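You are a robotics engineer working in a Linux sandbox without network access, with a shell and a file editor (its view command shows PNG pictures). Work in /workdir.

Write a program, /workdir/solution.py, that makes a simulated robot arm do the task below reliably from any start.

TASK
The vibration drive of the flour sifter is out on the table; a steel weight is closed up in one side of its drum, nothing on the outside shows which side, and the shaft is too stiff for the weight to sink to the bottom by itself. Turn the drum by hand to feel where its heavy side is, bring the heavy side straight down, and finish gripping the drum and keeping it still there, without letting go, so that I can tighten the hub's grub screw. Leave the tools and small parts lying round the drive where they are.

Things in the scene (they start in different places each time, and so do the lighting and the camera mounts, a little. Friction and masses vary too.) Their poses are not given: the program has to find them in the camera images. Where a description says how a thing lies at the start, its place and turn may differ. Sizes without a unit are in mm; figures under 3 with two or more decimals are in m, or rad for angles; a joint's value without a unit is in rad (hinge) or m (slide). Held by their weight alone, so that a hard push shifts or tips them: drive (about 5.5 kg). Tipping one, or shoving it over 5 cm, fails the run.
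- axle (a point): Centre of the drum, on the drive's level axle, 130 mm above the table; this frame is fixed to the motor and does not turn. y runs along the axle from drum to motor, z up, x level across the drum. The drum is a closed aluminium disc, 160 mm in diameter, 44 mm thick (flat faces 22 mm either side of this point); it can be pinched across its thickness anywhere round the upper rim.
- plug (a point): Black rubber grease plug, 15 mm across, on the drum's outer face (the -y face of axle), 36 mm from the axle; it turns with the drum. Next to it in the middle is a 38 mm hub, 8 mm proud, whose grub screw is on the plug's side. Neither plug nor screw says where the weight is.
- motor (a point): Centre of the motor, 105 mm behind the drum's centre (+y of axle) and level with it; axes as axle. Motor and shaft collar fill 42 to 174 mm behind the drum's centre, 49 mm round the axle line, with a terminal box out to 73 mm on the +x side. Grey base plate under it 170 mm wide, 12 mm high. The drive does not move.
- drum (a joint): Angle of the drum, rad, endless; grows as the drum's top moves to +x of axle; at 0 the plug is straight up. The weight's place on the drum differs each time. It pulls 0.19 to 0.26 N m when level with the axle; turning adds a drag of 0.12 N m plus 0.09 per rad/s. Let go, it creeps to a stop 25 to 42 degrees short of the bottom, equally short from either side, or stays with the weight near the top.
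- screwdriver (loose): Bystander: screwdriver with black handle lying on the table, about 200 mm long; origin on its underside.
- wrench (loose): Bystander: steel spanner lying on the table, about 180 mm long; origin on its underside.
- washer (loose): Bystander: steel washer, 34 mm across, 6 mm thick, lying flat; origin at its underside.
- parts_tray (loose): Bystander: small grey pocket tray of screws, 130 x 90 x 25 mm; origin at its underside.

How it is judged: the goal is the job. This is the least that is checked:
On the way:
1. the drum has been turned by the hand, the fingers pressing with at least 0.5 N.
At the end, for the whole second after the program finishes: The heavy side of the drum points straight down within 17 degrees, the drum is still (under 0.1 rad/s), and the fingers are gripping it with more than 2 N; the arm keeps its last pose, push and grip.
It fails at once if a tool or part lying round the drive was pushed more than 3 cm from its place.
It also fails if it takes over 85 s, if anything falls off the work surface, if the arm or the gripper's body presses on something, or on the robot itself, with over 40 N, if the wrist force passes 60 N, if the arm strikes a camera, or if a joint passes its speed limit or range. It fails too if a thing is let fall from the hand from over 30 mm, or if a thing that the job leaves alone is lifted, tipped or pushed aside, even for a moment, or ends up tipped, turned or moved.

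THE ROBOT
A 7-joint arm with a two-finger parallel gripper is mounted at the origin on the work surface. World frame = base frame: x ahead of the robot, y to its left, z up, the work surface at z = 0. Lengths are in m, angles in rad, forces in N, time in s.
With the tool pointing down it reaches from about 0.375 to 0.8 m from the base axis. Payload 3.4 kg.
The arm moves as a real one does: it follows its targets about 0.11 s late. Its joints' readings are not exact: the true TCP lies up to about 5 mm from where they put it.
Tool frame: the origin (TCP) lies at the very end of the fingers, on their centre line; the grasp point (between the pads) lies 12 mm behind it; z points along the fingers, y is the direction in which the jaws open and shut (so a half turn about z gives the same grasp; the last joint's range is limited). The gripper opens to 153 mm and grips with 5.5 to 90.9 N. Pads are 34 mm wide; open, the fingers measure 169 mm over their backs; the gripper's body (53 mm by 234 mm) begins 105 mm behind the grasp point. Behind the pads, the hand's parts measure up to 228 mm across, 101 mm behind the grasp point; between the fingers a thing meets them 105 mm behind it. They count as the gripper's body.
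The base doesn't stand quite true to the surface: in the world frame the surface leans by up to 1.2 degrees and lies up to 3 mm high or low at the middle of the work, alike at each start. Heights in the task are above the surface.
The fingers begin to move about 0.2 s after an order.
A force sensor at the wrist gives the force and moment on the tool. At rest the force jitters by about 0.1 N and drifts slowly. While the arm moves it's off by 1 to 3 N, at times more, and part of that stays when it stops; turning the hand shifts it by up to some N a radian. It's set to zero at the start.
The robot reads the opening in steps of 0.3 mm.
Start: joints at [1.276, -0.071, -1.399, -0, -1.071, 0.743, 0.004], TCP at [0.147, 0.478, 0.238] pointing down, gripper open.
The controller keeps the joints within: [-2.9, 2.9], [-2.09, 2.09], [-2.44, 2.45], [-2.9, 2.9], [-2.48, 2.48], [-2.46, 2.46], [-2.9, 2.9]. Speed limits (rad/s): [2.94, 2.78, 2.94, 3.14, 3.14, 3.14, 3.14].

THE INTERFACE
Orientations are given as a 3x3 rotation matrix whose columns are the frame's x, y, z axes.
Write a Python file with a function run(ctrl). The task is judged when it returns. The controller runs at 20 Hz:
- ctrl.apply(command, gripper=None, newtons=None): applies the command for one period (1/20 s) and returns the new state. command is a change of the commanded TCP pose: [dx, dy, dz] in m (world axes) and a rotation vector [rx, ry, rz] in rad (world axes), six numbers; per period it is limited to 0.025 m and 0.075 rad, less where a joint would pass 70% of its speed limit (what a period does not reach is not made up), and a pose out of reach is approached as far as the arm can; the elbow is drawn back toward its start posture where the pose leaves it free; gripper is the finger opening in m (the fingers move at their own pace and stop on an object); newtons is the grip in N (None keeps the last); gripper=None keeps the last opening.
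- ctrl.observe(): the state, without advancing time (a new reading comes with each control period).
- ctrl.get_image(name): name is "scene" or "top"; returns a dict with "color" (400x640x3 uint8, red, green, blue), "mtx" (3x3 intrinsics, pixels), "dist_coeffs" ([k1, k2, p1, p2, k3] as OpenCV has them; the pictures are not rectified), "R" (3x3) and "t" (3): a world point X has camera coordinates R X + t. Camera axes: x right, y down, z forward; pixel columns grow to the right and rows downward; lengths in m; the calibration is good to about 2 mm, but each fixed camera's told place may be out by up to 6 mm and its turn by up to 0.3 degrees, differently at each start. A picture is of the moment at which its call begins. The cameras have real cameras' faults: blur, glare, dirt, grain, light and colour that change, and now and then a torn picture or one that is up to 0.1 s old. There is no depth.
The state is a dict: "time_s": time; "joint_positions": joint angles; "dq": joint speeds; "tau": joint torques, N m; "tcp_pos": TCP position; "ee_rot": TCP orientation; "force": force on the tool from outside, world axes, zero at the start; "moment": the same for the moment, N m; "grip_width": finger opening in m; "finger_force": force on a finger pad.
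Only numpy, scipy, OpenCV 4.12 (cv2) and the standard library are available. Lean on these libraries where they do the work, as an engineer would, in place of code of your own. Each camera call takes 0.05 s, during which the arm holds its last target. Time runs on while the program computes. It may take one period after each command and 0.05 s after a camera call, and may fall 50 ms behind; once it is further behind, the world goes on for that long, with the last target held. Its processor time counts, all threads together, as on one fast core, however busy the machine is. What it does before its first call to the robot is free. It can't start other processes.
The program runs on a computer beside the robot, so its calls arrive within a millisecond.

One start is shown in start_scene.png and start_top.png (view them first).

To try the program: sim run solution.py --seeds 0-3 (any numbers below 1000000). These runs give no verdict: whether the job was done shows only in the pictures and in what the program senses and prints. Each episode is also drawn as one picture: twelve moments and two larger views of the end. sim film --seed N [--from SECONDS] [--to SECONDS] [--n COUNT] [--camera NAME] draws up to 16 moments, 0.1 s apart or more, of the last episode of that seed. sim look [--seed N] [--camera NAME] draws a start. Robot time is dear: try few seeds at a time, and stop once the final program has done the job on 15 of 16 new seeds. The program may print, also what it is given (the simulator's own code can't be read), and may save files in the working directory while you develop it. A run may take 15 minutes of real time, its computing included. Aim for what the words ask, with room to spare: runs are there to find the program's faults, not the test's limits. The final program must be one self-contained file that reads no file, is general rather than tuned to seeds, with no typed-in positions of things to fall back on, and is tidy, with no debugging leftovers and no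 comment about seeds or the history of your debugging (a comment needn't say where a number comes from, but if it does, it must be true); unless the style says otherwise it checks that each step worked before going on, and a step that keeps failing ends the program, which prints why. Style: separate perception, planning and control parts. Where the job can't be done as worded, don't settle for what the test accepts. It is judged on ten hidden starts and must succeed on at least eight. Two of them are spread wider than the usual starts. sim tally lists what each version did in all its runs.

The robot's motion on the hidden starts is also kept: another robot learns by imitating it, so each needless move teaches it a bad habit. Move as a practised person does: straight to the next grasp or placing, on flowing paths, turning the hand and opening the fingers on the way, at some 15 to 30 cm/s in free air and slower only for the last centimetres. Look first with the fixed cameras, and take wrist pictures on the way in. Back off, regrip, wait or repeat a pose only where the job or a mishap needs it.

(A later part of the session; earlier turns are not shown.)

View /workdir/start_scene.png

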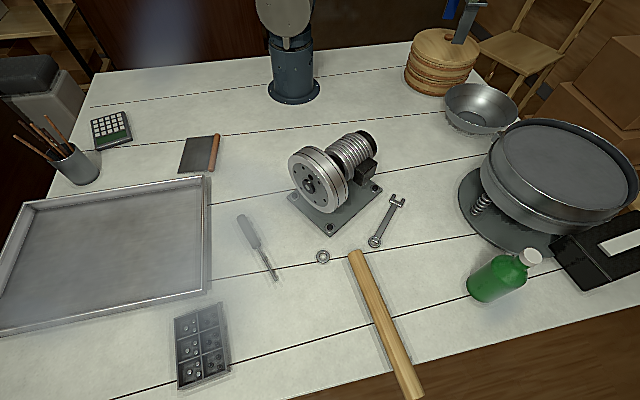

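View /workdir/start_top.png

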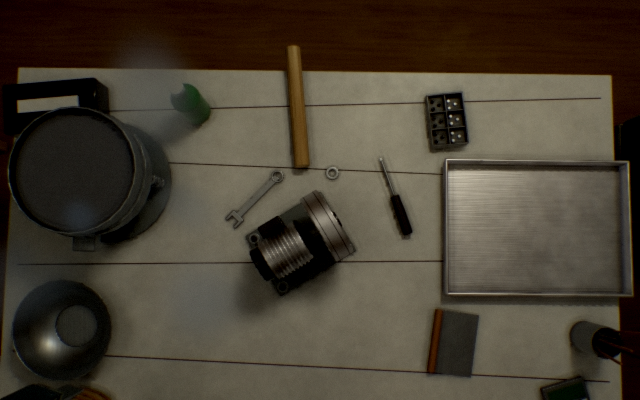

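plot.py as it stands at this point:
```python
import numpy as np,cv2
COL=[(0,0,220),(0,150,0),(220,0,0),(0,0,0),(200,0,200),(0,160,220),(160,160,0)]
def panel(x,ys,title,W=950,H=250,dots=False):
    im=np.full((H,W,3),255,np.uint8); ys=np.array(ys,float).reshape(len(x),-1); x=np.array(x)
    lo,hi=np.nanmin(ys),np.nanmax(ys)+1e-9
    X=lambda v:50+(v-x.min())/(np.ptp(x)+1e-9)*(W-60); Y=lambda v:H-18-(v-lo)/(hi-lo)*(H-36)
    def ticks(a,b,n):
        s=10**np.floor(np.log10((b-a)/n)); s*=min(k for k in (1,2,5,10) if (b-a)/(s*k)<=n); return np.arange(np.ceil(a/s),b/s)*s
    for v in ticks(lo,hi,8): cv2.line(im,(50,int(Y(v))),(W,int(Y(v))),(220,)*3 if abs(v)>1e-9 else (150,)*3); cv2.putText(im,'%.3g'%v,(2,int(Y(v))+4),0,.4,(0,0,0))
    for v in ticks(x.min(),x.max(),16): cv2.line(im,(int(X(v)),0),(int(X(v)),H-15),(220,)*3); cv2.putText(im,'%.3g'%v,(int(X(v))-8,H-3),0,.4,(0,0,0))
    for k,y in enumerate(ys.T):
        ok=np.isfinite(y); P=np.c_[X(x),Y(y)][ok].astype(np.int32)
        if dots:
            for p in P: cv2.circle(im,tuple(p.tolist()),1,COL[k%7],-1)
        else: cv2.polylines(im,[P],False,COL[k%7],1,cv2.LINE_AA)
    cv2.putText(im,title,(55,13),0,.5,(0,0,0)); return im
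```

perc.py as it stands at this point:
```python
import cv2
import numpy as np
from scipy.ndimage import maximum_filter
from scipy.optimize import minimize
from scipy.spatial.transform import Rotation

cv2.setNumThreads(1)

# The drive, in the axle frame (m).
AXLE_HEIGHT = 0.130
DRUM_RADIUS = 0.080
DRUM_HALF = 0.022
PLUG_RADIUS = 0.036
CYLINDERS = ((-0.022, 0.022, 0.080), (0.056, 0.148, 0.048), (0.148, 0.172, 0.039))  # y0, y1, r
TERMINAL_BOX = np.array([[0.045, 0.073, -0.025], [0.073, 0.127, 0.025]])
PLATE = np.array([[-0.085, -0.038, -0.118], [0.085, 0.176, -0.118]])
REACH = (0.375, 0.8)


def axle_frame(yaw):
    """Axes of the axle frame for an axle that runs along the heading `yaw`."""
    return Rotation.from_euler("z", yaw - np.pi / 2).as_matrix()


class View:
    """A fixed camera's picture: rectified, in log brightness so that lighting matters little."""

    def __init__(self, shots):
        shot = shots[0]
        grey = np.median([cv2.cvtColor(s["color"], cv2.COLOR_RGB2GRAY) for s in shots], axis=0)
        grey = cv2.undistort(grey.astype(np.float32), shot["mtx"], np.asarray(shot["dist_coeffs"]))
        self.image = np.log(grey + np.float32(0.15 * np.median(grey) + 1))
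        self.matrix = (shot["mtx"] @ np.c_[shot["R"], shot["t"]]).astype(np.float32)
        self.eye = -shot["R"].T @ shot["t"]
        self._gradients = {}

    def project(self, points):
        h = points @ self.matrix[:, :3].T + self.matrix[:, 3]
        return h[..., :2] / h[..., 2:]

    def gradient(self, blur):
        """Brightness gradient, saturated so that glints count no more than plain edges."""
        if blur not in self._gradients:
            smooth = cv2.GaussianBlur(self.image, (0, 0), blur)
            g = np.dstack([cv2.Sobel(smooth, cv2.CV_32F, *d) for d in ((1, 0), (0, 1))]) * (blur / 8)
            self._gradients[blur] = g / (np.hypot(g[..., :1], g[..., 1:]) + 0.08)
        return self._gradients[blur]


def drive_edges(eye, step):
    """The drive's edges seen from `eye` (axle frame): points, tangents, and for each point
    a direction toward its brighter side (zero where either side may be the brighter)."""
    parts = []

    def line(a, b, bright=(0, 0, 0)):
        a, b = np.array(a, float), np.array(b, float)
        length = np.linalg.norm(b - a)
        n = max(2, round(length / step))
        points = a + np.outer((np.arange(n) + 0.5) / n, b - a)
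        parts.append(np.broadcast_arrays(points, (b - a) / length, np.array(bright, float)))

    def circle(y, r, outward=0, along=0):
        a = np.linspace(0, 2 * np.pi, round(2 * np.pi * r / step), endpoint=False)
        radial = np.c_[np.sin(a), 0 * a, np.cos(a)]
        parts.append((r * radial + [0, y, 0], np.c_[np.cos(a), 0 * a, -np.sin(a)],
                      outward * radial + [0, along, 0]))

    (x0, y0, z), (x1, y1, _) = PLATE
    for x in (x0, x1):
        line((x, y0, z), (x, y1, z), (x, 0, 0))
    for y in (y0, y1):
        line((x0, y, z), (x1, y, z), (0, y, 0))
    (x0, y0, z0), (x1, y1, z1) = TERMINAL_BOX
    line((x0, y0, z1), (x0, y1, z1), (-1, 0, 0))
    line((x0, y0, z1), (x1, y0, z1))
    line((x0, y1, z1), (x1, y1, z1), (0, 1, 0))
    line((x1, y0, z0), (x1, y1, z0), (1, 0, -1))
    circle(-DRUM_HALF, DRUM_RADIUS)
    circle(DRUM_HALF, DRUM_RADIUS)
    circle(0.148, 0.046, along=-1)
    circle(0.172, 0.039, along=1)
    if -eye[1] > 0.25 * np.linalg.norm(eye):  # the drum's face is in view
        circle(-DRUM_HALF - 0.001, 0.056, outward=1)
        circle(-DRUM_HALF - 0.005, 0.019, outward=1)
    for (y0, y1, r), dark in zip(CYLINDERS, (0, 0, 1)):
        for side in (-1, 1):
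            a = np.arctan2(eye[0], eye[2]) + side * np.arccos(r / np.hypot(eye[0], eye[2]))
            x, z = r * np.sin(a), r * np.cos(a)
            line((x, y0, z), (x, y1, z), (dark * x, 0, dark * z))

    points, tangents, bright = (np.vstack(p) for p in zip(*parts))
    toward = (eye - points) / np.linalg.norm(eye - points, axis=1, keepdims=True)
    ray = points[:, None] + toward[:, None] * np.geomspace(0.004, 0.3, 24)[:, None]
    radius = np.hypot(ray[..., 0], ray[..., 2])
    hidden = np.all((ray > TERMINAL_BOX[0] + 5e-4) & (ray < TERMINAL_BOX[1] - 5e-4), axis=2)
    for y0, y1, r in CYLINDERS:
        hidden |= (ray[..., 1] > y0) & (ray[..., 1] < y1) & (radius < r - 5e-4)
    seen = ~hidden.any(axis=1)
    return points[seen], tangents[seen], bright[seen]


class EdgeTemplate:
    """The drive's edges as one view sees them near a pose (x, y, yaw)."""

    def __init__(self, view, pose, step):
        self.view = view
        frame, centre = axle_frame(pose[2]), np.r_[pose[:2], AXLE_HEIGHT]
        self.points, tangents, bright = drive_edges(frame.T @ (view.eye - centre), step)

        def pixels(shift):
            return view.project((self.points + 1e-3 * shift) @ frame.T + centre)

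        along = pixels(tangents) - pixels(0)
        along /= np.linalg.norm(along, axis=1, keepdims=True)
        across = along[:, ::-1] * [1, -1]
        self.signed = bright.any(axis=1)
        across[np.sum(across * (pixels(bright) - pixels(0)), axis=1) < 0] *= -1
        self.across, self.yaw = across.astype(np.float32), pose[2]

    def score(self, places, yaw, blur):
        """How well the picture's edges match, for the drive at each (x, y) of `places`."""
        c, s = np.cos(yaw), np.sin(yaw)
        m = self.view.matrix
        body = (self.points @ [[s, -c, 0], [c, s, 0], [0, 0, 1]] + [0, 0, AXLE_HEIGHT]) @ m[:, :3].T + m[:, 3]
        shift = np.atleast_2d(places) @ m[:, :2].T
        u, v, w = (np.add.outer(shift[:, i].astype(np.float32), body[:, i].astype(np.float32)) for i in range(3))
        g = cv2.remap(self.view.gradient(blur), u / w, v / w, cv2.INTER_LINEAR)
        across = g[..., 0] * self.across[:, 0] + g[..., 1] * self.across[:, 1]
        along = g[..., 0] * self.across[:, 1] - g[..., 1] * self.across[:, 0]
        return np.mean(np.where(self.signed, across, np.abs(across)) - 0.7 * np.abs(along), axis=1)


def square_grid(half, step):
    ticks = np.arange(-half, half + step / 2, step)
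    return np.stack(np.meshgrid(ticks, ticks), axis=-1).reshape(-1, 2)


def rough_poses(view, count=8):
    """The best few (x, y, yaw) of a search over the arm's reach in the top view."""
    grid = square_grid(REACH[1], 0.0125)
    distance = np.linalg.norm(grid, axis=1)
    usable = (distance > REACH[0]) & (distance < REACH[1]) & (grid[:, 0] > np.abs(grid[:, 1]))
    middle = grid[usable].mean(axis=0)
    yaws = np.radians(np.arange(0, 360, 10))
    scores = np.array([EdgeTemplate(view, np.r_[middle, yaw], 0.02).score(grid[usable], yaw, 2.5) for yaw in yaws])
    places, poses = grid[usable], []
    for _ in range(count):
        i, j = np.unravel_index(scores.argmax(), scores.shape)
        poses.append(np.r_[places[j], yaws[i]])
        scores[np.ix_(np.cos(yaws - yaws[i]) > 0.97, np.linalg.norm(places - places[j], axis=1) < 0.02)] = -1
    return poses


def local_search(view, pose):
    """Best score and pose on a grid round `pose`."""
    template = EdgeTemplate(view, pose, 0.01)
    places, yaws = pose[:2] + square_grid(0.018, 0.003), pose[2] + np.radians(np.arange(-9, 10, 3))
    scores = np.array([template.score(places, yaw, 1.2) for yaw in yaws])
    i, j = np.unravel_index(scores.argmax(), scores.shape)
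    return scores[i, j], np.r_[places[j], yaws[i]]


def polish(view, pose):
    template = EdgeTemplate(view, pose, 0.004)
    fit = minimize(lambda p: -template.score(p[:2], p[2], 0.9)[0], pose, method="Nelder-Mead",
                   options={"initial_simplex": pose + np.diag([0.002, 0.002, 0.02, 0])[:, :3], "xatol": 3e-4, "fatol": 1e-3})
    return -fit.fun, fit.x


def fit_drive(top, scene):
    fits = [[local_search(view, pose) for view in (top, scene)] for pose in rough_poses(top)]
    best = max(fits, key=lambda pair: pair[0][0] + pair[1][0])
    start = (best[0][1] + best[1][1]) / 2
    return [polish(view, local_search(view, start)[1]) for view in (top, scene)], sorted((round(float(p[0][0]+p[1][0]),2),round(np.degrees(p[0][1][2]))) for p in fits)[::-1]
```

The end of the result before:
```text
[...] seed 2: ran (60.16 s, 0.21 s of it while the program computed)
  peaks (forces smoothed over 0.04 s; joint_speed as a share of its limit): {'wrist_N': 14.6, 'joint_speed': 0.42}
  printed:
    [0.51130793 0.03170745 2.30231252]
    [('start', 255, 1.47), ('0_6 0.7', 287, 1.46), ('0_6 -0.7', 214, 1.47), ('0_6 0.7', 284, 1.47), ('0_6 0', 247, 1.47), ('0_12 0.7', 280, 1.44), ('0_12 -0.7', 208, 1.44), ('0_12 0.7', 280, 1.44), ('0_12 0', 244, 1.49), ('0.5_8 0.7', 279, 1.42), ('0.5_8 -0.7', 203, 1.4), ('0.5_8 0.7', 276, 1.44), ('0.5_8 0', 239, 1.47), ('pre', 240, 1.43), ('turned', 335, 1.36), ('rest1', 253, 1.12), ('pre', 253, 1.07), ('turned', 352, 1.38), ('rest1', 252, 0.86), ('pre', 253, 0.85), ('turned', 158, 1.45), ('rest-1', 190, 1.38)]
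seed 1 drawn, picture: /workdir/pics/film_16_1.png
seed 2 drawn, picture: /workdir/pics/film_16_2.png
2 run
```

```bash
cd /workdir; cat > a3.py <<'E'
import pickle,glob
from perc import *; from plot import *
np.set_printoptions(precision=3,suppress=True,linewidth=150)
C=[]
for f,truth in (('data/e2_538.pkl',197.5),('data/e2_511.pkl',221)):
    pose,log,pics,r=pickle.load(open(f,'rb')); G=lambda k:np.array([l[k] for l in log])
    A=axle_frame(pose[2]); t=G('time_s'); R=G('ee_rot'); tag=G('tag'); c=G('c')
    F=G('force')@A; M=G('moment')@A; z=R[:,:,2]@A; h=np.arctan2(-z[:,0],-z[:,2])
    p=(G('tcp_pos')-c)@A-.008*z; th=np.arctan2(p[:,0],p[:,2]); w=np.gradient(th,t)
    Ft=np.einsum('nji,nj->ni',R,G('force'))
    My=M[:,1]+1.40*np.sin(h)-.03*np.gradient(np.gradient(h,t),t)
    Lp=.235
    fx=My/Lp; fz=Ft[:,2]
    Fe=(-np.c_[np.cos(h),-np.sin(h)]*fx[:,None]+z[:,[0,2]]*fz[:,None])
    tau=p[:,2]*Fe[:,0]-p[:,0]*Fe[:,1]
    I=[q[0]-1 for q in pics]; off=np.unwrap([q[2] for q in pics])-th[I]
    d=th+np.interp(np.arange(len(t)),I,off)-np.radians(truth)
    s=slice(80,None)
    P=[panel(t[s],np.c_[Ft,fx][s],'F tool, My/Lp'),panel(t[s],(c-c[0])[s]@A*1e3,'c')]
    for g in ('grip0_6','grip0_12','grip0.5_8','turn'):
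        m=(tag==g)&(abs(w)>.3)
        P.append(panel(np.degrees(d[m]),np.c_[tau,-.22*np.sin(d),(My-Lp*Ft[:,0])*.3][m],g,dots=True))
        X=np.c_[np.sin(d),np.cos(d),np.sign(w)][m]; k=np.linalg.lstsq(X,(tau+.09*w)[m],rcond=None)[0]
        print(g,k,'amp',np.hypot(*k[:2]),'phase err',np.degrees(np.arctan2(-k[1],-k[0])),'res',((tau+.09*w)[m]-X@k).std())
    P.append(panel(t[s],tau[s],'tau'))
    C.append(np.vstack(P))
cv2.imwrite('z.png',np.hstack(C))
E
python3 a3.py
```

View /workdir/z.png

```text
grip0_6 [-0.194 -0.002 -0.299] amp 0.19355814304948535 phase err 0.6800306046243701 res 0.02007682374310787
grip0_12 [-0.221 -0.01  -0.467] amp 0.22079248776323204 phase err 2.5263945696959795 res 0.0386871583927157
grip0.5_8 [-0.181  0.017 -0.344] amp 0.181663378505527 phase err -5.425411129196369 res 0.05209860274057468
turn [-0.626  0.276 -0.096] amp 0.6838404280340095 phase err -23.80442412716891 res 0.13827800022148942
grip0_6 [-0.209  0.011 -0.251] amp 0.20944101927854383 phase err -3.025139729463144 res 0.023905917795986192
grip0_12 [-0.224  0.012 -0.362] amp 0.22455262612663357 phase err -3.1592180836522266 res 0.0323446407362003
grip0.5_8 [-0.252  0.035 -0.29 ] amp 0.25396482577096924 phase err -7.902683283839303 res 0.02884303859073727
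turn [-0.614  0.171 -0.129] amp 0.636858641800111 phase err -15.554936079885707 res 0.12218251096001842
```

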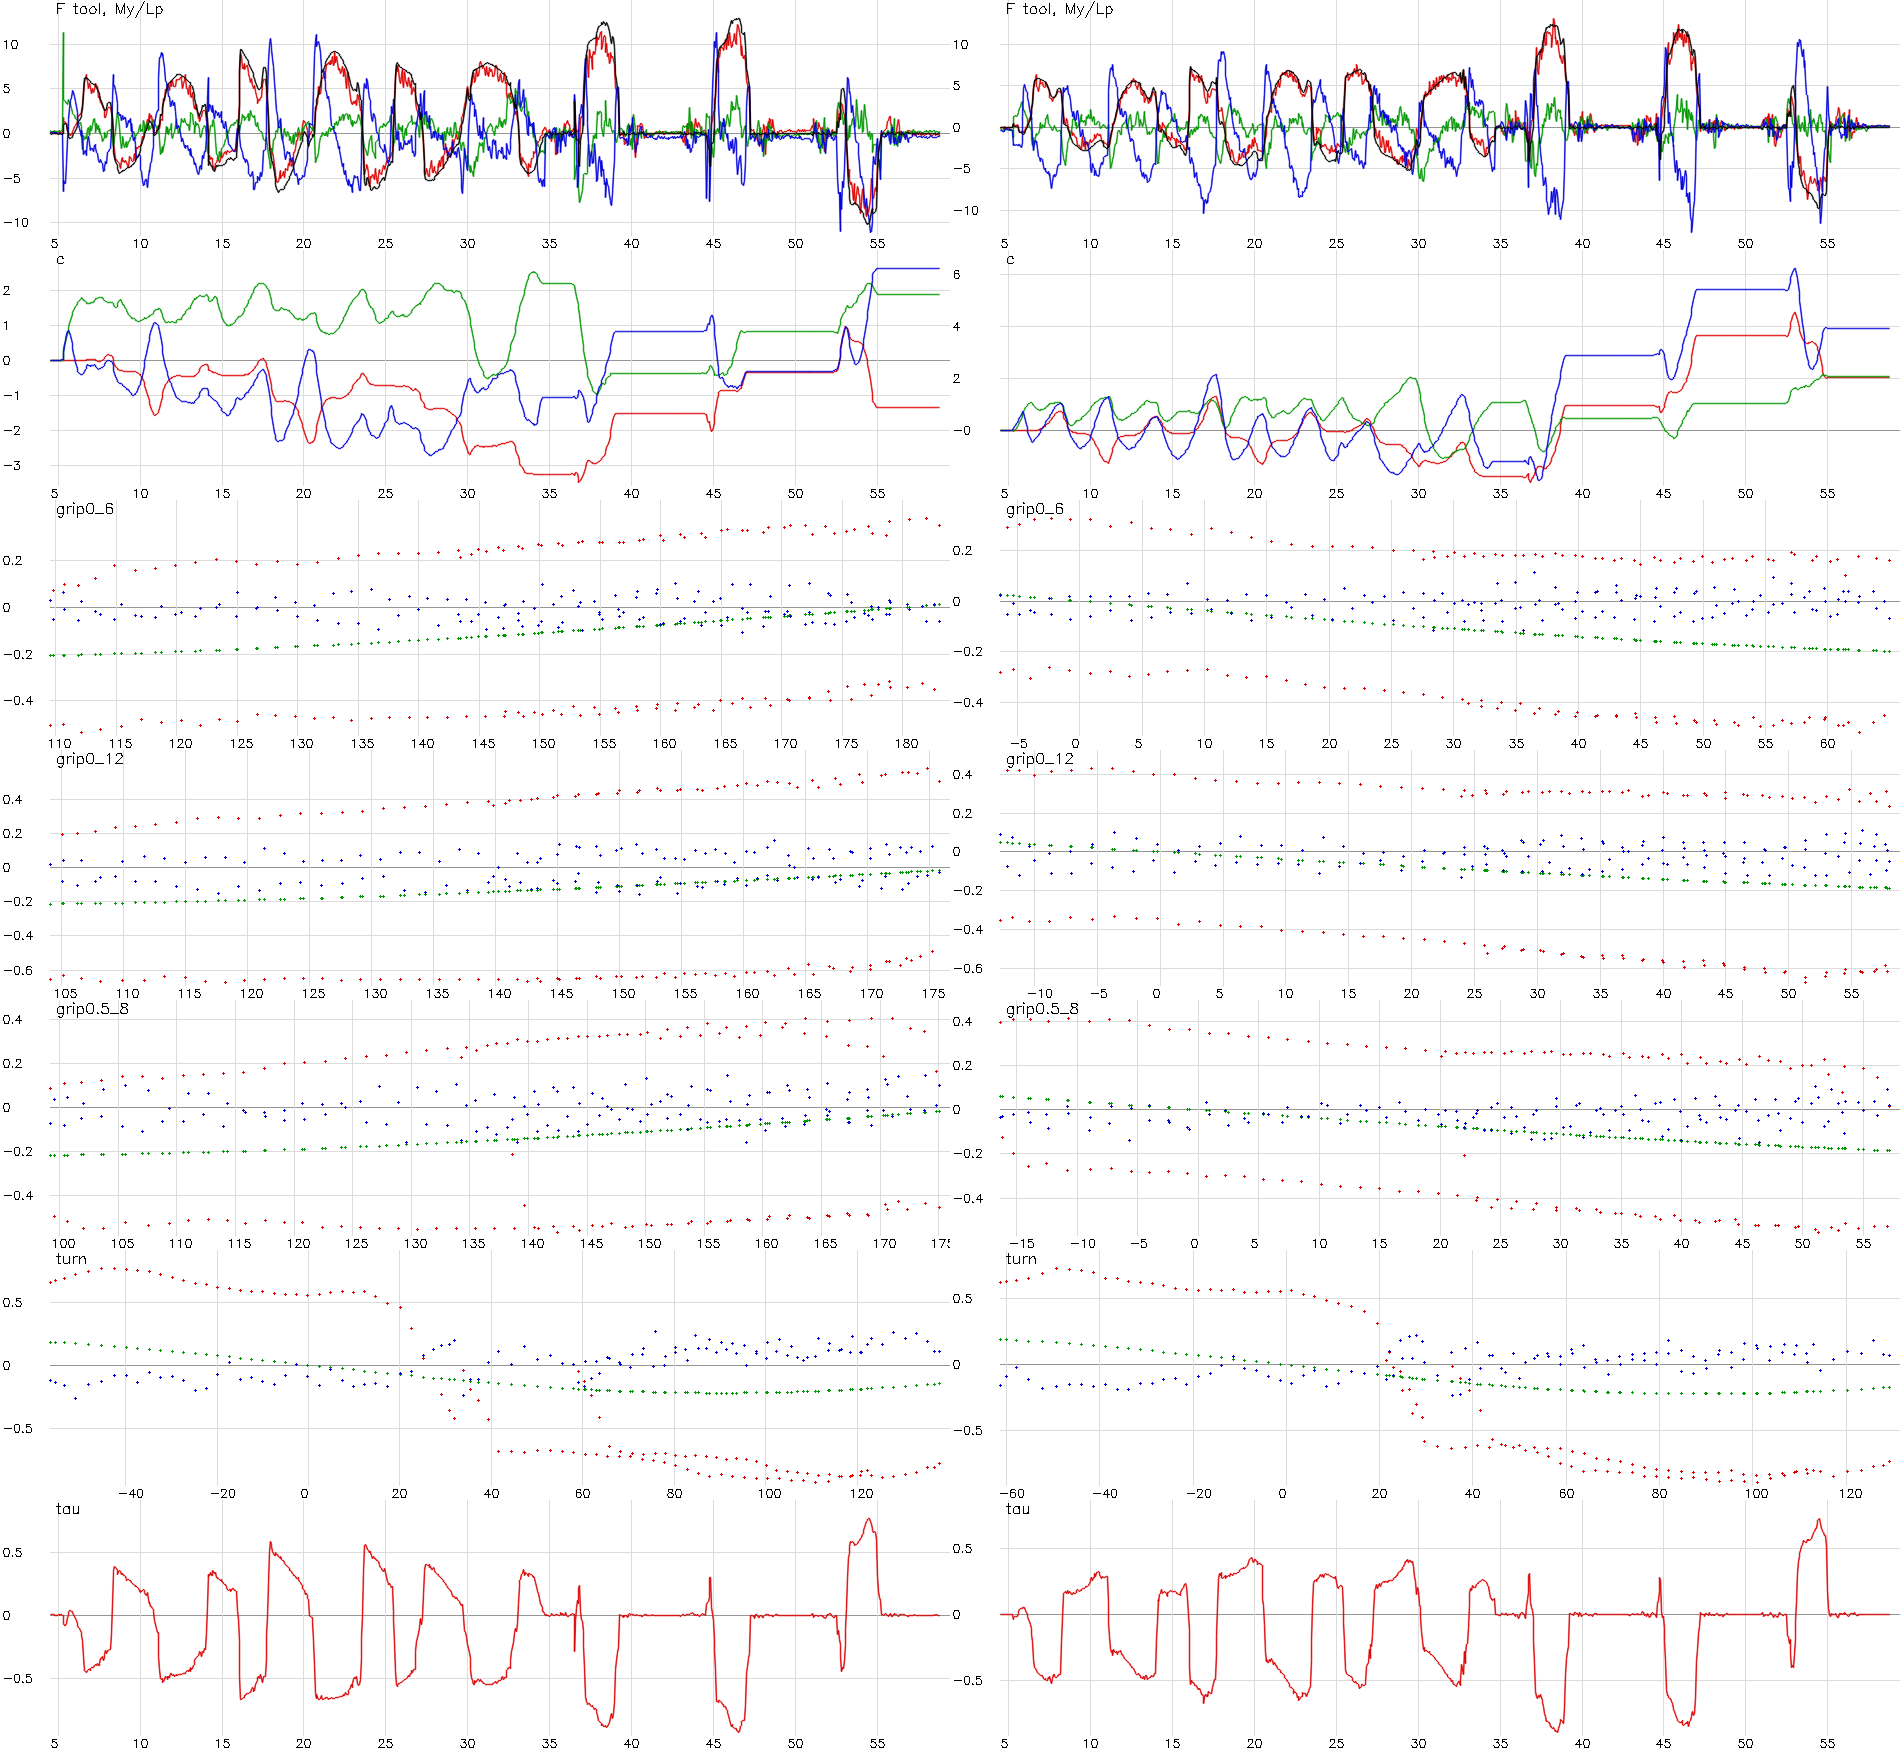

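```bash
cd /workdir; python3 - <<'E'
src=open('perc.py').read()
body=src[src.index('def axle_frame'):src.index('def fit_drive')]
head='''"""Find the heavy side of the sifter drive's drum by feel, turn it down and hold it there.

The fixed cameras locate the drive. The upright hand pinches the rim lightly, so that the pads
can swivel on the drum, and rocks it along its arc. Shaft drag and pad friction change sign with
the direction of turning and the weight's pull does not, so strokes both ways show where it is.
"""
import cv2
import numpy as np
from scipy.optimize import least_squares, minimize
from scipy.spatial.transform import Rotation

cv2.setNumThreads(1)

PERIOD = 0.05
REACH = (0.375, 0.8)

# The drive, in the axle frame (m).
AXLE_HEIGHT = 0.130
DRUM_RADIUS = 0.080
DRUM_HALF = 0.022
CYLINDERS = ((-0.022, 0.022, 0.080), (0.056, 0.148, 0.048), (0.148, 0.172, 0.039))  # y0, y1, radius
TERMINAL_BOX = np.array([[0.045, 0.073, -0.025], [0.073, 0.127, 0.025]])
PLATE = np.array([[-0.085, -0.038, -0.118], [0.085, 0.176, -0.118]])

# The drum's mechanics.
WEIGHT_TORQUE = 0.225   # N m, with the weight level with the axle
DRY_DRAG = 0.12         # N m
VISCOUS_DRAG = 0.09     # N m per rad/s

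# The pinch.
PINCH_RADIUS = 0.070    # axle to the middle of the pads' contact
PINCH_DEPTH = 0.008     # fingertips beyond that point
SENSOR_LEVER = 0.235    # wrist sensor to that point
TURN_RATIO = 0.9        # drum's turn per unit of the hand's arc, the pads swivelling
APPROACH_OPENING = 0.080
REGRIP_OPENING = 0.062
FEEL_GRIP = 8.0         # N
HOLD_GRIP = 25.0        # N


class StepFailed(Exception):
    """A step of the job did not work."""


# ---------------------------------------------------------------- perception: the cameras

'''
tail='''def locate_drive(ctrl):
    """The drive's pose (x, y, yaw), accepted when both cameras see it and agree."""
    for pictures in (1, 3, 5):
        top, scene = (View([ctrl.get_image(name) for _ in range(pictures)]) for name in ("top", "scene"))
        searches = [[local_search(view, pose) for view in (top, scene)] for pose in rough_poses(top)]
        best = max(searches, key=lambda pair: pair[0][0] + pair[1][0])
        start = (best[0][1] + best[1][1]) / 2
        (score_a, a), (score_b, b) = (polish(view, local_search(view, start)[1]) for view in (top, scene))
        agree = np.linalg.norm(a[:2] - b[:2]) < 0.025 and abs(a[2] - b[2]) < np.radians(4)
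        if agree and min(score_a, score_b) > 0.15 and score_a + score_b > 0.48:
            return (a + b) / 2
    raise StepFailed(f"the drive was not found (edge match {score_a:.2f} and {score_b:.2f}, cameras agree: {agree})")


'''
open('part1.py','w').write(head+body+tail)
E
cat > part3.py <<'E'
# ---------------------------------------------------------------- planning

def hand_rotation(frame, current):
    """Tool pointing down with its jaws along the axle, whichever way round is the nearer."""
    sign = 1.0 if frame[:, 1] @ current[:, 1] >= 0 else -1.0
    return frame @ np.diag([-sign, sign, -1.0])


def approach_path(start, goal):
    """TCP points, one per period: straight to above the drum, round a bend and down onto it."""
    corner = goal + [0, 0, 0.085]
    lead = corner - start
    entry = corner - lead * min(1.0, 0.12 / np.linalg.norm(lead))
    u = np.linspace(0, 1, 40)[:, None]
    bend = (1 - u) ** 2 * entry + 2 * u * (1 - u) * corner + u ** 2 * (goal + [0, 0, 0.03])
    knots = np.vstack([start, bend, goal])
    arc = np.r_[0, np.cumsum(np.linalg.norm(np.diff(knots, axis=0), axis=1))]
    travelled, speed = [0.0], 0.0
    while travelled[-1] < arc[-1]:
        left = arc[-1] - travelled[-1]
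        speed = min(speed + 0.6 * PERIOD, 0.28, 0.025 + 2.2 * left)
        travelled.append(travelled[-1] + speed * PERIOD)
    return np.column_stack([np.interp(travelled[1:], arc, k) for k in knots.T])


def next_rate(rate, gap, top_rate, accel):
    """Rate for the next period of a smooth move that has `gap` left to go."""
    braking = np.sqrt(2 * accel * abs(gap) + (accel * PERIOD / 2) ** 2) - accel * PERIOD / 2
    wanted = np.sign(gap) * min(top_rate, braking, abs(gap) / PERIOD)
    return rate + np.clip(wanted - rate, -1.5 * accel * PERIOD, 1.5 * accel * PERIOD)


#PLAN
# ---------------------------------------------------------------- control

class Arm:
    """Sends absolute targets through the controller's incremental interface."""

    def __init__(self, ctrl):
        self.ctrl = ctrl
        self.state = ctrl.observe()
        self.position, self.rotation = np.array(self.state["tcp_pos"]), np.array(self.state["ee_rot"])

    def step(self, position, rotation, opening=None, newtons=None):
        turn = Rotation.from_matrix(rotation @ self.rotation.T).as_rotvec()
        self.state = self.ctrl.apply(np.r_[position - self.position, turn], opening, newtons)
        self.position, self.rotation = position, rotation

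    def travel(self, path, rotation, opening, force_limit):
        """Follow `path`, turning and opening the hand on the way. False if it met something."""
        first = self.rotation
        turn = Rotation.from_matrix(rotation @ first.T).as_rotvec()
        for i, point in enumerate(path, 1):
            share = (1 - np.cos(np.pi * min(1.0, i / (0.65 * len(path))))) / 2
            self.step(point, Rotation.from_rotvec(share * turn).as_matrix() @ first, opening, FEEL_GRIP)
            if np.linalg.norm(self.state["force"]) > force_limit:
                return False
        return True


class RimHand:
    """The upright hand on the drum's rim. `angle` is its place on the arc, from the top toward +x."""

    def __init__(self, arm, pose):
        self.arm = arm
        self.frame, self.centre = axle_frame(pose[2]), np.r_[pose[:2], AXLE_HEIGHT]
        self.rotation = hand_rotation(self.frame, arm.rotation)
        self.angle = self.rate = 0.0
        self.zero = np.zeros(6)
        self.touching = False

    def target(self):
        return self.centre + self.frame @ (PINCH_RADIUS * radial(self.angle) - [0, 0, PINCH_DEPTH])

    def measured_angle(self):
        x, _, z = self.frame.T @ (self.arm.state["tcp_pos"] - self.centre)
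        return np.arctan2(x, z + PINCH_DEPTH)

    def wrench(self):
        """Force and moment on the hand, in the axle frame."""
        state = self.arm.state
        return np.r_[self.frame.T @ state["force"], self.frame.T @ state["moment"]] - self.zero

    def step(self, opening=None, newtons=None):
        """One period. While touching, give way along the axle and the radius to spare the drive."""
        if self.touching:
            force, outward = self.wrench()[:3], radial(self.angle)
            if np.linalg.norm(force) > 30:
                raise StepFailed(f"the drum is pushing back with {np.linalg.norm(force):.0f} N")
            give = 3e-5 * force[1] * np.array([0, 1, 0]) + 1.5e-5 * (force @ outward) * outward
            self.centre = self.centre + self.frame @ np.clip(give, -5e-4, 5e-4)
        self.arm.step(self.target(), self.rotation, opening, newtons)

    def advance(self, goal, top_rate=0.75, accel=2.0):
        """One period along the arc toward `goal`. True once there."""
        self.rate = next_rate(self.rate, goal - self.angle, top_rate, accel)
        self.angle += self.rate * PERIOD
        self.step()
        return abs(goal - self.angle) < 0.005 and abs(self.rate) < 0.15

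    def holds_drum(self):
        state = self.arm.state
        return abs(state["grip_width"] - 2 * DRUM_HALF) < 0.004 and state["finger_force"] > FEEL_GRIP / 2

    def pinch(self):
        """Close gently on the drum, zeroing the sensor before the fingers get there."""
        opening, readings, settled = self.arm.state["grip_width"], [], 0
        for i in range(60):
            opening = max(0.03, opening - 0.07 * PERIOD)
            self.step(opening, FEEL_GRIP)
            if not self.touching:
                readings.append(self.wrench())
                if i == 4:
                    self.zero = self.zero + np.mean(readings[2:], axis=0)
                    self.touching = True
            settled = settled + 1 if self.holds_drum() and abs(self.wrench()[1]) < 4 else 0
            if settled == 2:
                return True
        return False

    def release(self):
        for _ in range(20):
            self.step(REGRIP_OPENING)
            if self.arm.state["grip_width"] > 2 * DRUM_HALF + 0.006:
                self.touching = False
                return
        raise StepFailed("the fingers did not open")


E
cat > dev.py <<'E'
import pickle,time
class Log:
    def __init__(s,c): s.c=c; s.log=[]; s.pics=[]; s.tag=''; s.hand=None
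    def observe(s): return s.c.observe()
    def get_image(s,n):
        im=s.c.get_image(n); s.pics.append((len(s.log),n,im)); return im
    def apply(s,cmd,g=None,n=None):
        st=s.c.apply(cmd,g,n); h=s.hand
        s.log.append(dict(st,tag=s.tag,cmd=np.array(cmd),**(dict(c=h.centre.copy(),ang=h.angle,zero=h.zero.copy(),touch=h.touching) if h else {}))); return st
def snap(L,pose,n=1):
    v=View([L.get_image('scene') for _ in range(n)]); return v
def truth(L,h,spose,d):
    """bottom is about at the current hand angle; let go on both sides of it"""
    def go(g,r=1.3):
        while not h.advance(g,r,4): pass
    rest=[]; L.tag='truth'
    def drop():
        h.release(); go(0,2)
        for _ in range(50): h.step()
        rest.append(plug_angle(snap(L,spose,3),spose))
    d=-1 if h.angle>0 else 1
    h.step(.03,12); go(min(1.1,max(-1.1,h.angle+d*1.15))); drop()
    go(d*.95,2); h.pinch(); h.step(.03,12); go(-d*.95); drop()
    a,b=rest[0][0],rest[1][0]; half=((a-b+np.pi)%(2*np.pi)-np.pi)/2
    return b+half,half,min(rest[0][1],rest[1][1])
E
cat > radial.py <<'E'
def radial(angle):
    return np.array([np.sin(angle), 0.0, np.cos(angle)])
E
cat part1.py radial.py part3.py plug.py dev.py > e3.py; cat >> e3.py <<'E'
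def run(ctrl):
    L=Log(ctrl); pose=locate_drive(L); v=View([L.pics[-1][2]]); sp=polish(v,local_search(v,pose)[1])[1]
    arm=Arm(L); h=RimHand(arm,pose); L.hand=h; L.tag='app'
    print(arm.travel(approach_path(arm.position,h.target()),h.rotation,APPROACH_OPENING,15),arm.state['time_s'])
    L.tag='pinch'; print(h.pinch(),arm.state['time_s'])
    marks=[]
    def mark():
        for _ in range(2): h.step()
        marks.append((len(L.log),)+plug_angle(snap(L,sp),sp))
    mark()
    for g in (1.1,-1.1,1.1,0):
        L.tag='s'
        while not h.advance(g): pass
        L.tag='m'; mark()
    print(np.round([(np.degrees(m[1]),m[2]) for m in marks],1).tolist())
    pickle.dump((pose,sp,L.log,marks,L.pics),open('/workdir/data/e3_%d.pkl'%round(pose[0]*1e4),'wb')); print(pose)
E
sim run e3.py --seeds 0-7
```

```text
seed 0: ran (17.22 s, 0.23 s of it while the program computed)
  peaks (forces smoothed over 0.04 s; joint_speed as a share of its limit): {'wrist_N': 12.19, 'joint_speed': 0.22}
  printed:
    True 3.825
    True 5.225
    [[16.7, 0.5], [79.5, 0.6], [315.3, 0.7], [74.4, 0.5], [13.7, 0.6]]
    [ 0.60262554 -0.03115983  2.45430946]
seed 1: ran (16.97 s, 0.22 s of it while the program computed)
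  peaks (forces smoothed over 0.04 s; joint_speed as a share of its limit): {'wrist_N': 14.0, 'joint_speed': 0.23}
  printed:
    True 3.5667
    True 4.9667
    [[346.3, 0.9], [46.4, 0.4], [283.9, 1.2], [41.8, 0.4], [341.8, 0.9]]
    [ 0.53774308 -0.00306858  2.42955183]
seed 2: ran (16.23 s, 0.23 s of it while the program computed)
  peaks (forces smoothed over 0.04 s; joint_speed as a share of its limit): {'wrist_N': 9.85, 'joint_speed': 0.23}
  printed:
    True 3.4333
    True 4.2333
    [[254.5, 1.4], [307.4, 1.4], [189.3, 1.4], [303.2, 1.4], [245.5, 1.5]]
    [0.51117752 0.03165499 2.30110032]
seed 3: ran (17.32 s, 0.23 s of it while the program computed)
  peaks (forces smoothed over 0.04 s; joint_speed as a share of its limit): {'wrist_N': 16.44, 'joint_speed': 0.22}
  printed:
    True 3.725
    True 5.325
    [[86.4, 1.5], [142.8, 1.5], [33.1, 1.4], [148.0, 1.5], [92.1, 1.5]]
    [ 0.58151681 -0.01243123  2.32988722]
seed 4: ran (16.5 s, 0.25 s of it while the program computed)
  peaks (forces smoothed over 0.04 s; joint_speed as a share of its limit): {'wrist_N': 9.47, 'joint_speed': 0.22}
  printed:
    True 3.7
    True 4.5
    [[242.6, 1.3], [5.2, 0.2], [179.4, 1.4], [295.1, 0.2], [236.5, 1.1]]
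    [ 0.57256484 -0.01344412  2.00295413]
seed 5: ran (17.09 s, 0.24 s of it while the program computed)
  peaks (forces smoothed over 0.04 s; joint_speed as a share of its limit): {'wrist_N': 11.52, 'joint_speed': 0.24}
  printed:
    True 3.5917
    True 5.0917
    [[245.5, 0.5], [294.1, 0.8], [183.9, 0.8], [292.4, 0.6], [241.4, 0.5]]
    [ 0.51566818 -0.02288902  1.89958678]
seed 6: ran (17.32 s, 0.22 s of it while the program computed)
  peaks (forces smoothed over 0.04 s; joint_speed as a share of its limit): {'wrist_N': 12.64, 'joint_speed': 0.24}
  printed:
    True 3.7167
    True 5.3167
    [[122.3, 1.2], [175.7, 0.9], [66.4, 1.1], [179.2, 0.8], [129.6, 1.1]]
    [ 0.52636498 -0.06298082  1.97593553]
seed 7: ran (16.24 s, 0.24 s of it while the program computed)
  peaks (forces smoothed over 0.04 s; joint_speed as a share of its limit): {'wrist_N': 11.43, 'joint_speed': 0.23}
  printed:
    True 3.4417
    True 4.2417
    [[96.5, 1.4], [151.4, 1.5], [40.2, 1.3], [154.7, 1.5], [99.7, 1.4]]
    [0.51132068 0.03439496 2.34868737]
seed 0 drawn, picture: /workdir/pics/film_24_0.png
seed 1 drawn, picture: /workdir/pics/film_24_1.png
seed 2 drawn, picture: /workdir/pics/film_24_2.png
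seed 3 drawn, picture: /workdir/pics/film_24_3.png
seed 4 drawn, picture: /workdir/pics/film_24_4.png
seed 5 drawn, picture: /workdir/pics/film_24_5.png
seed 6 drawn, picture: /workdir/pics/film_24_6.png
seed 7 drawn, picture: /workdir/pics/film_24_7.png
8 run
```

```bash
cd /workdir; cat > a4.py <<'E'
import pickle,glob
from part1 import *; from plot import *
np.set_printoptions(precision=3,suppress=True,linewidth=150)
C=[];DATA=[]
for f in sorted(glob.glob('data/e3_*')):
    pose,sp,log,marks,pics=pickle.load(open(f,'rb')); G=lambda k:np.array([l[k] for l in log])
    A=axle_frame(pose[2]); t=G('time_s'); tag=G('tag'); c=G('c'); z=G('zero')
    F=G('force')@A-z[:,:3]; M=G('moment')@A-z[:,3:]
    p=(G('tcp_pos')-c)@A+[0,0,.008]; th=np.arctan2(p[:,0],p[:,2]); w=np.gradient(th,t)
    fx=-M[:,1]/.235; tau=.07*(np.cos(th)*fx-np.sin(th)*F[:,2])
    m=(tag=='s')&(abs(w)>.4)
    st=np.searchsorted([k[0] for k in marks],np.arange(len(t)),side='right')
    DATA.append((f,th,w,tau,st,tag,fx,F))
    d=.9*th; s=np.sign(w); X=np.c_[np.sin(d),np.cos(d),s,s*th,s*th**2][m]; y=(tau+.081*w)[m]; k=np.linalg.lstsq(X,y,rcond=None)[0]
    dl=np.degrees(np.arctan2(-k[1],-k[0]))
    print(f,k,'amp %.3f delta %.1f'%(np.hypot(*k[:2]),dl),'res %.3f'%(y-X@k).std(),'plug bottom',round((np.degrees(marks[0][1]+marks[-1][1])/2-dl)%360),z[-1])
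    s=t>3
    C.append(np.hstack([panel(th[m],np.c_[y,X@k],f,W=500,H=230,dots=True),panel(t[s],np.c_[F,fx,G('finger_force'),G('grip_width')*100][s],'F',W=900,H=230),panel(t[s],(c-c[0])[s]@A*1e3,'c',W=500,H=230)]))
cv2.imwrite('z.png',np.vstack(C)); pickle.dump(DATA,open('data/tau.pkl','wb'))
E
python3 a4.py
```

View /workdir/z.png

```text
data/e3_5112.pkl [-0.17  -0.085 -0.299 -0.015 -0.019] amp 0.190 delta 26.5 res 0.022 plug bottom 223 [-0.296 -0.354  0.253  0.009 -0.009  0.001]
data/e3_5113.pkl [-0.174  0.111 -0.31  -0.032 -0.   ] amp 0.206 delta -32.6 res 0.028 plug bottom 131 [-0.149  0.152 -0.18   0.004  0.001 -0.006]
data/e3_5157.pkl [-0.161 -0.085 -0.324  0.007 -0.002] amp 0.181 delta 27.8 res 0.027 plug bottom 216 [ 0.3   -0.585 -0.276 -0.02  -0.017 -0.003]
data/e3_5264.pkl [-0.213  0.103 -0.306  0.006 -0.048] amp 0.236 delta -25.8 res 0.028 plug bottom 152 [ 0.019 -0.182 -0.336 -0.005 -0.002 -0.006]
data/e3_5377.pkl [ 0.138 -0.111 -0.355 -0.005  0.02 ] amp 0.178 delta 141.1 res 0.027 plug bottom 203 [ 0.196  0.129 -0.345  0.002 -0.007 -0.003]
data/e3_5726.pkl [-0.17  -0.092 -0.319 -0.008 -0.007] amp 0.193 delta 28.4 res 0.023 plug bottom 211 [ 0.126  0.614  0.     0.022 -0.014  0.006]
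data/e3_5815.pkl [-0.143  0.095 -0.307 -0.013 -0.051] amp 0.171 delta -33.7 res 0.030 plug bottom 123 [-0.07   0.1   -0.278  0.004 -0.009 -0.002]
data/e3_6026.pkl [ 0.217 -0.105 -0.3   -0.021 -0.025] amp 0.241 delta 154.3 res 0.024 plug bottom 221 [ 0.12   0.045 -0.096  0.003 -0.01   0.   ]
```

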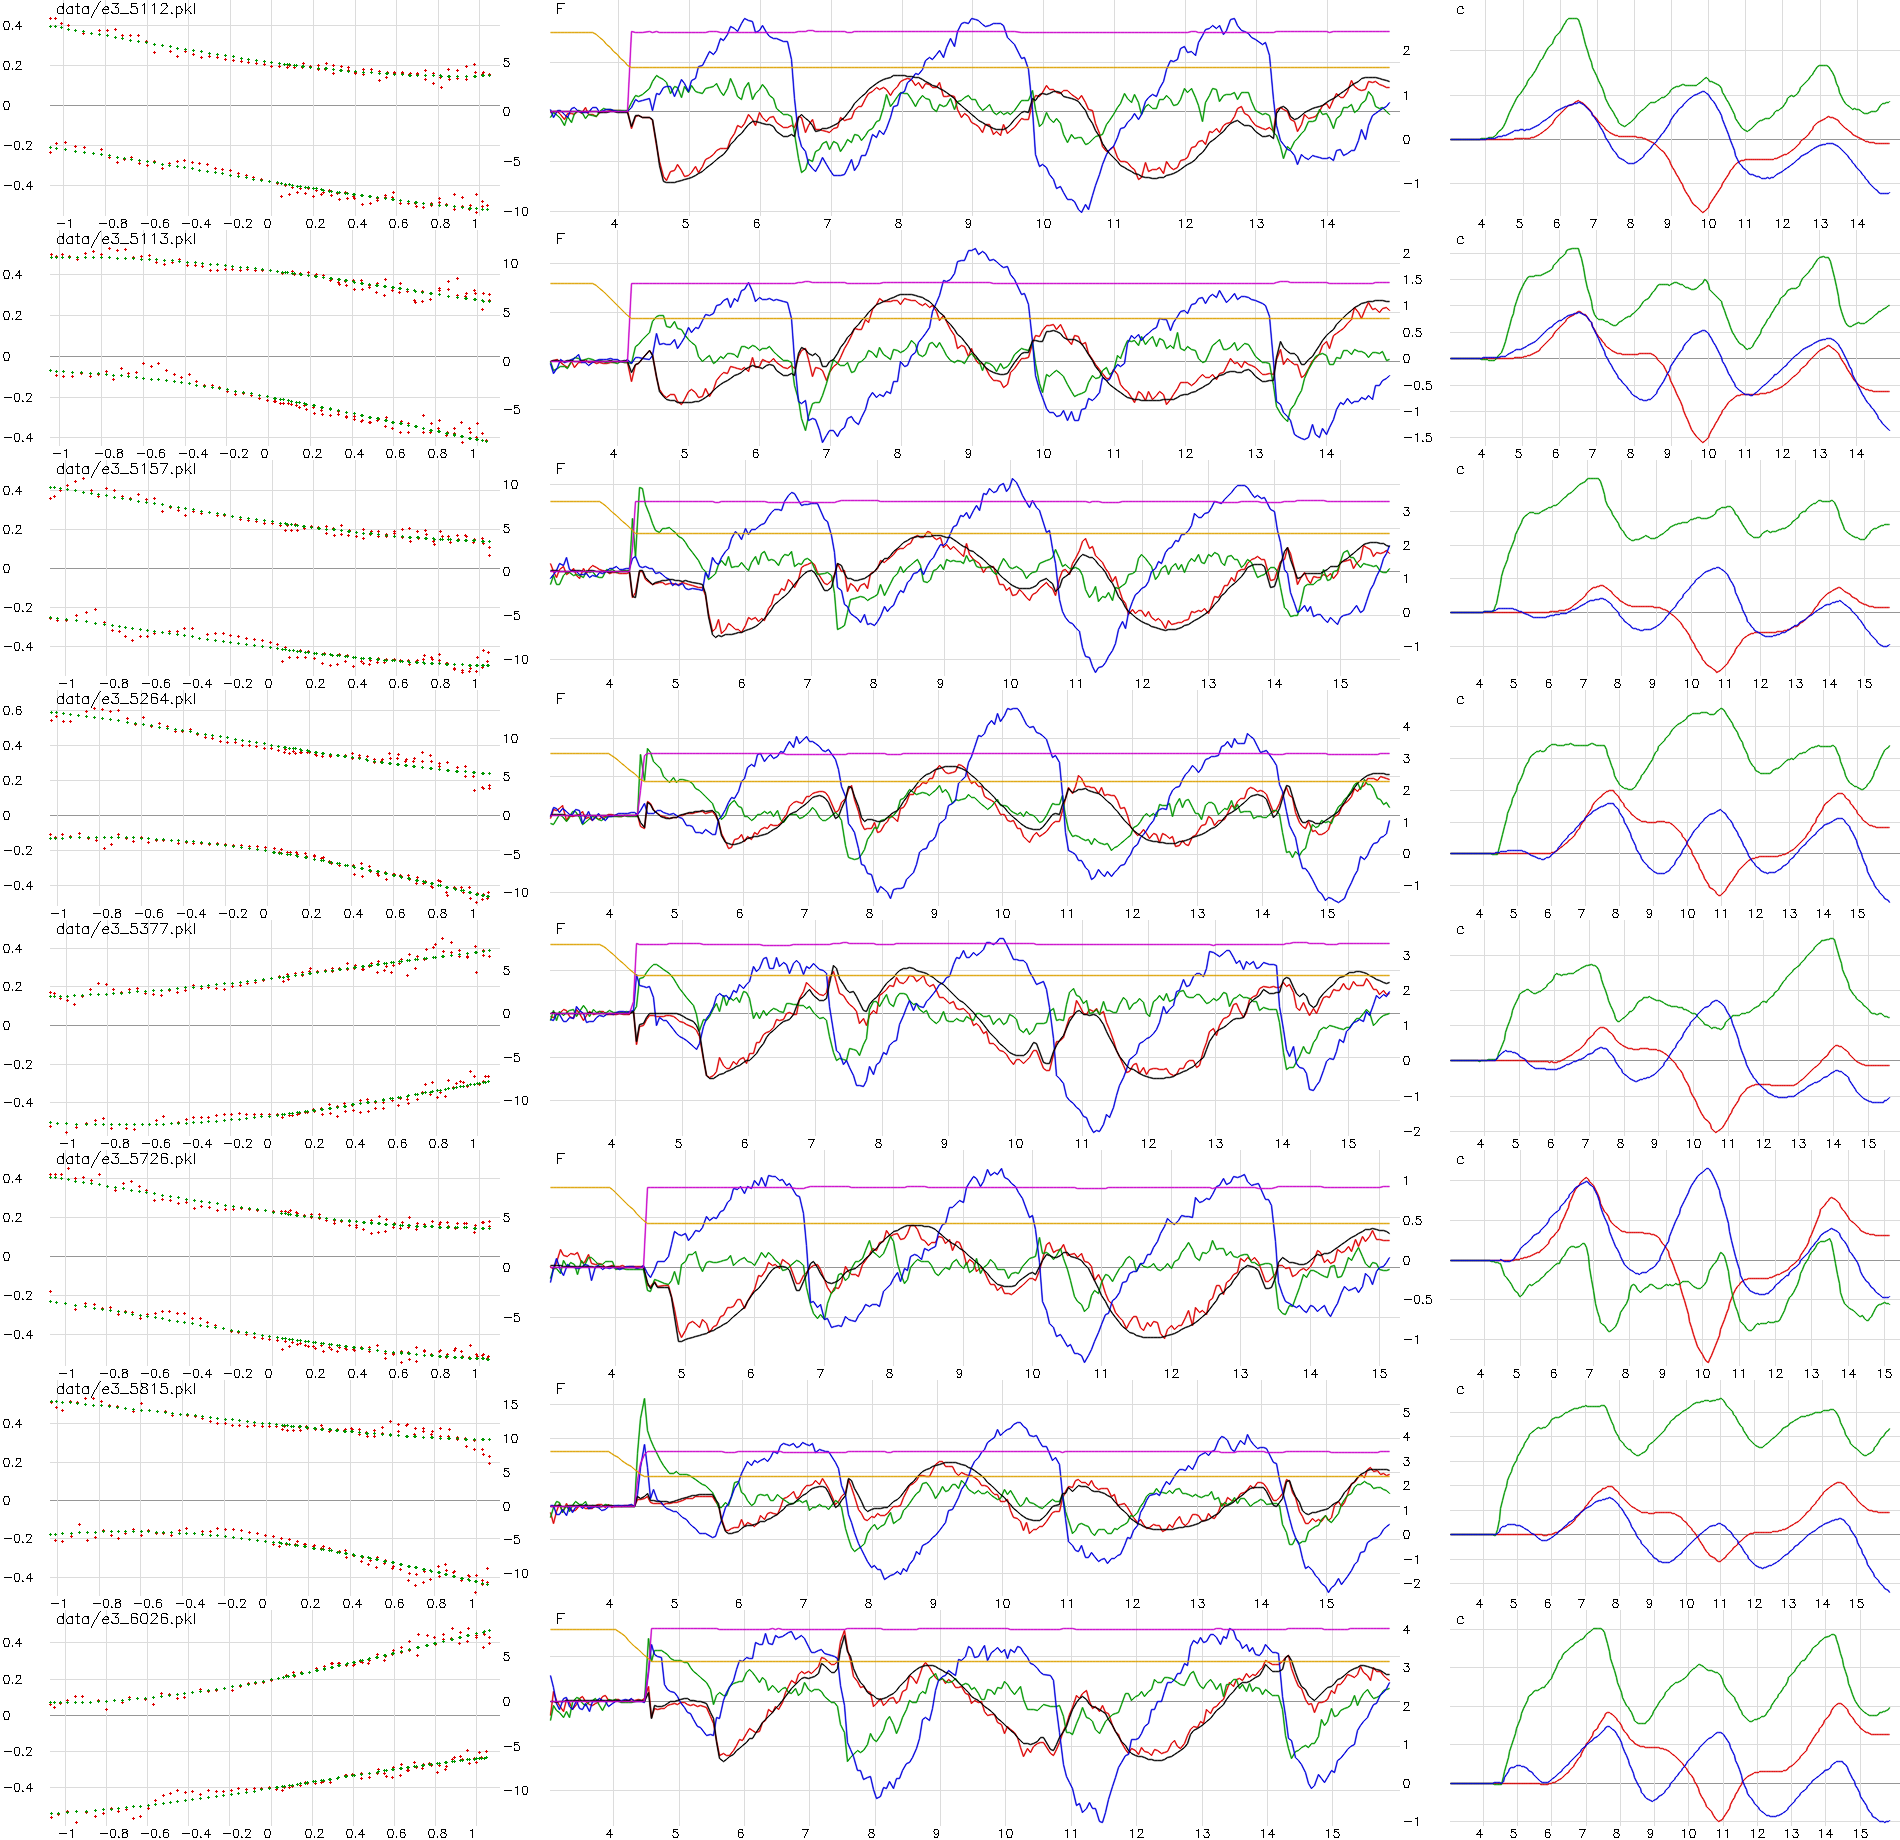

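```bash
cd /workdir; cat > a5.py <<'E'
import pickle,numpy as np
np.set_printoptions(precision=0,suppress=True,linewidth=150)
D=pickle.load(open('data/tau.pkl','rb'))
def fit(th,w,tau):
    s=np.sign(w); y=tau+.09*.92*w; sg=.02+.05*abs(np.sin(th)); best=[]
    ds=np.radians(np.arange(-180,180,1))
    for d in ds:
        X=np.vstack([np.c_[-np.sin(.92*th+d),-s,-s*th,-s*th**2]/sg[:,None],np.diag(1/np.array([.03,.08,.02,.03]))])
        Y=np.r_[y/sg,np.array([.21,.31,0,.015])/[.03,.08,.02,.03]]
        k,r=np.linalg.lstsq(X,Y,rcond=None)[:2]; best.append(r[0])
    best=np.array(best); d=ds[best.argmin()]; p=np.exp(-(best-best.min())/2); e=(ds-d+np.pi)%(2*np.pi)-np.pi
    return np.degrees(d),np.degrees(np.sqrt(p@e**2/p.sum()))
for f,th,w,tau,st,tag,fx,F in D:
    ok=(tag=='s')&(abs(w)>.4); full=fit(th[ok],w[ok],tau[ok])[0]; out=[]
    for a,b in ((.4,2),(.7,2),(.4,0),(.55,0),(.7,0),(.55,-.3),(.55,-.6),(.7,-.7),(.55,-1.1)):
        m=ok&(((st==1)&(th<a)&(th>.07))|((st==2)&(th<a-.07)&(th>b)))
        d,s=fit(th[m],w[m],tau[m]); out.append('%4.0f(%3.0f)'%((d-full+180)%360-180,s))
    print('%5.0f'%full,*out)
E
python3 a5.py
```

```text
   28   57( 41)   24( 23)    6( 34)   10( 16)    9( 10)   11( 10)   12(  8)   10(  6)   10(  7)
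  -31    6( 28)    5( 23)    0(  5)    0(  4)    1(  3)   -2(  4)   -2(  4)   -1(  3)   -1(  4)
   28    6( 28)   30( 20)    1( 16)    4( 12)   10( 11)    7(  8)    7(  7)    9(  6)    5(  6)
  -26   -3( 25)    2( 16)   -1(  4)    0(  3)    0(  2)    0(  2)    1(  2)    1(  2)    2(  2)
  140   -2( 26)   -8( 23)    8(  5)    5(  4)    1(  5)    6(  3)    6(  3)    3(  3)    6(  3)
   30   17( 36)    6( 21)   -2( 10)   -3(  7)   -4(  5)    1(  6)    5(  6)    2(  5)    3(  6)
  -34    3( 33)    5( 20)    4( 11)    3(  4)    2(  3)    1(  5)    2(  4)    2(  3)    3(  4)
  154    0( 27)   -1( 22)   -1(  3)   -1(  3)   -2(  2)   -1(  2)    0(  2)   -1(  2)    0(  2)
```

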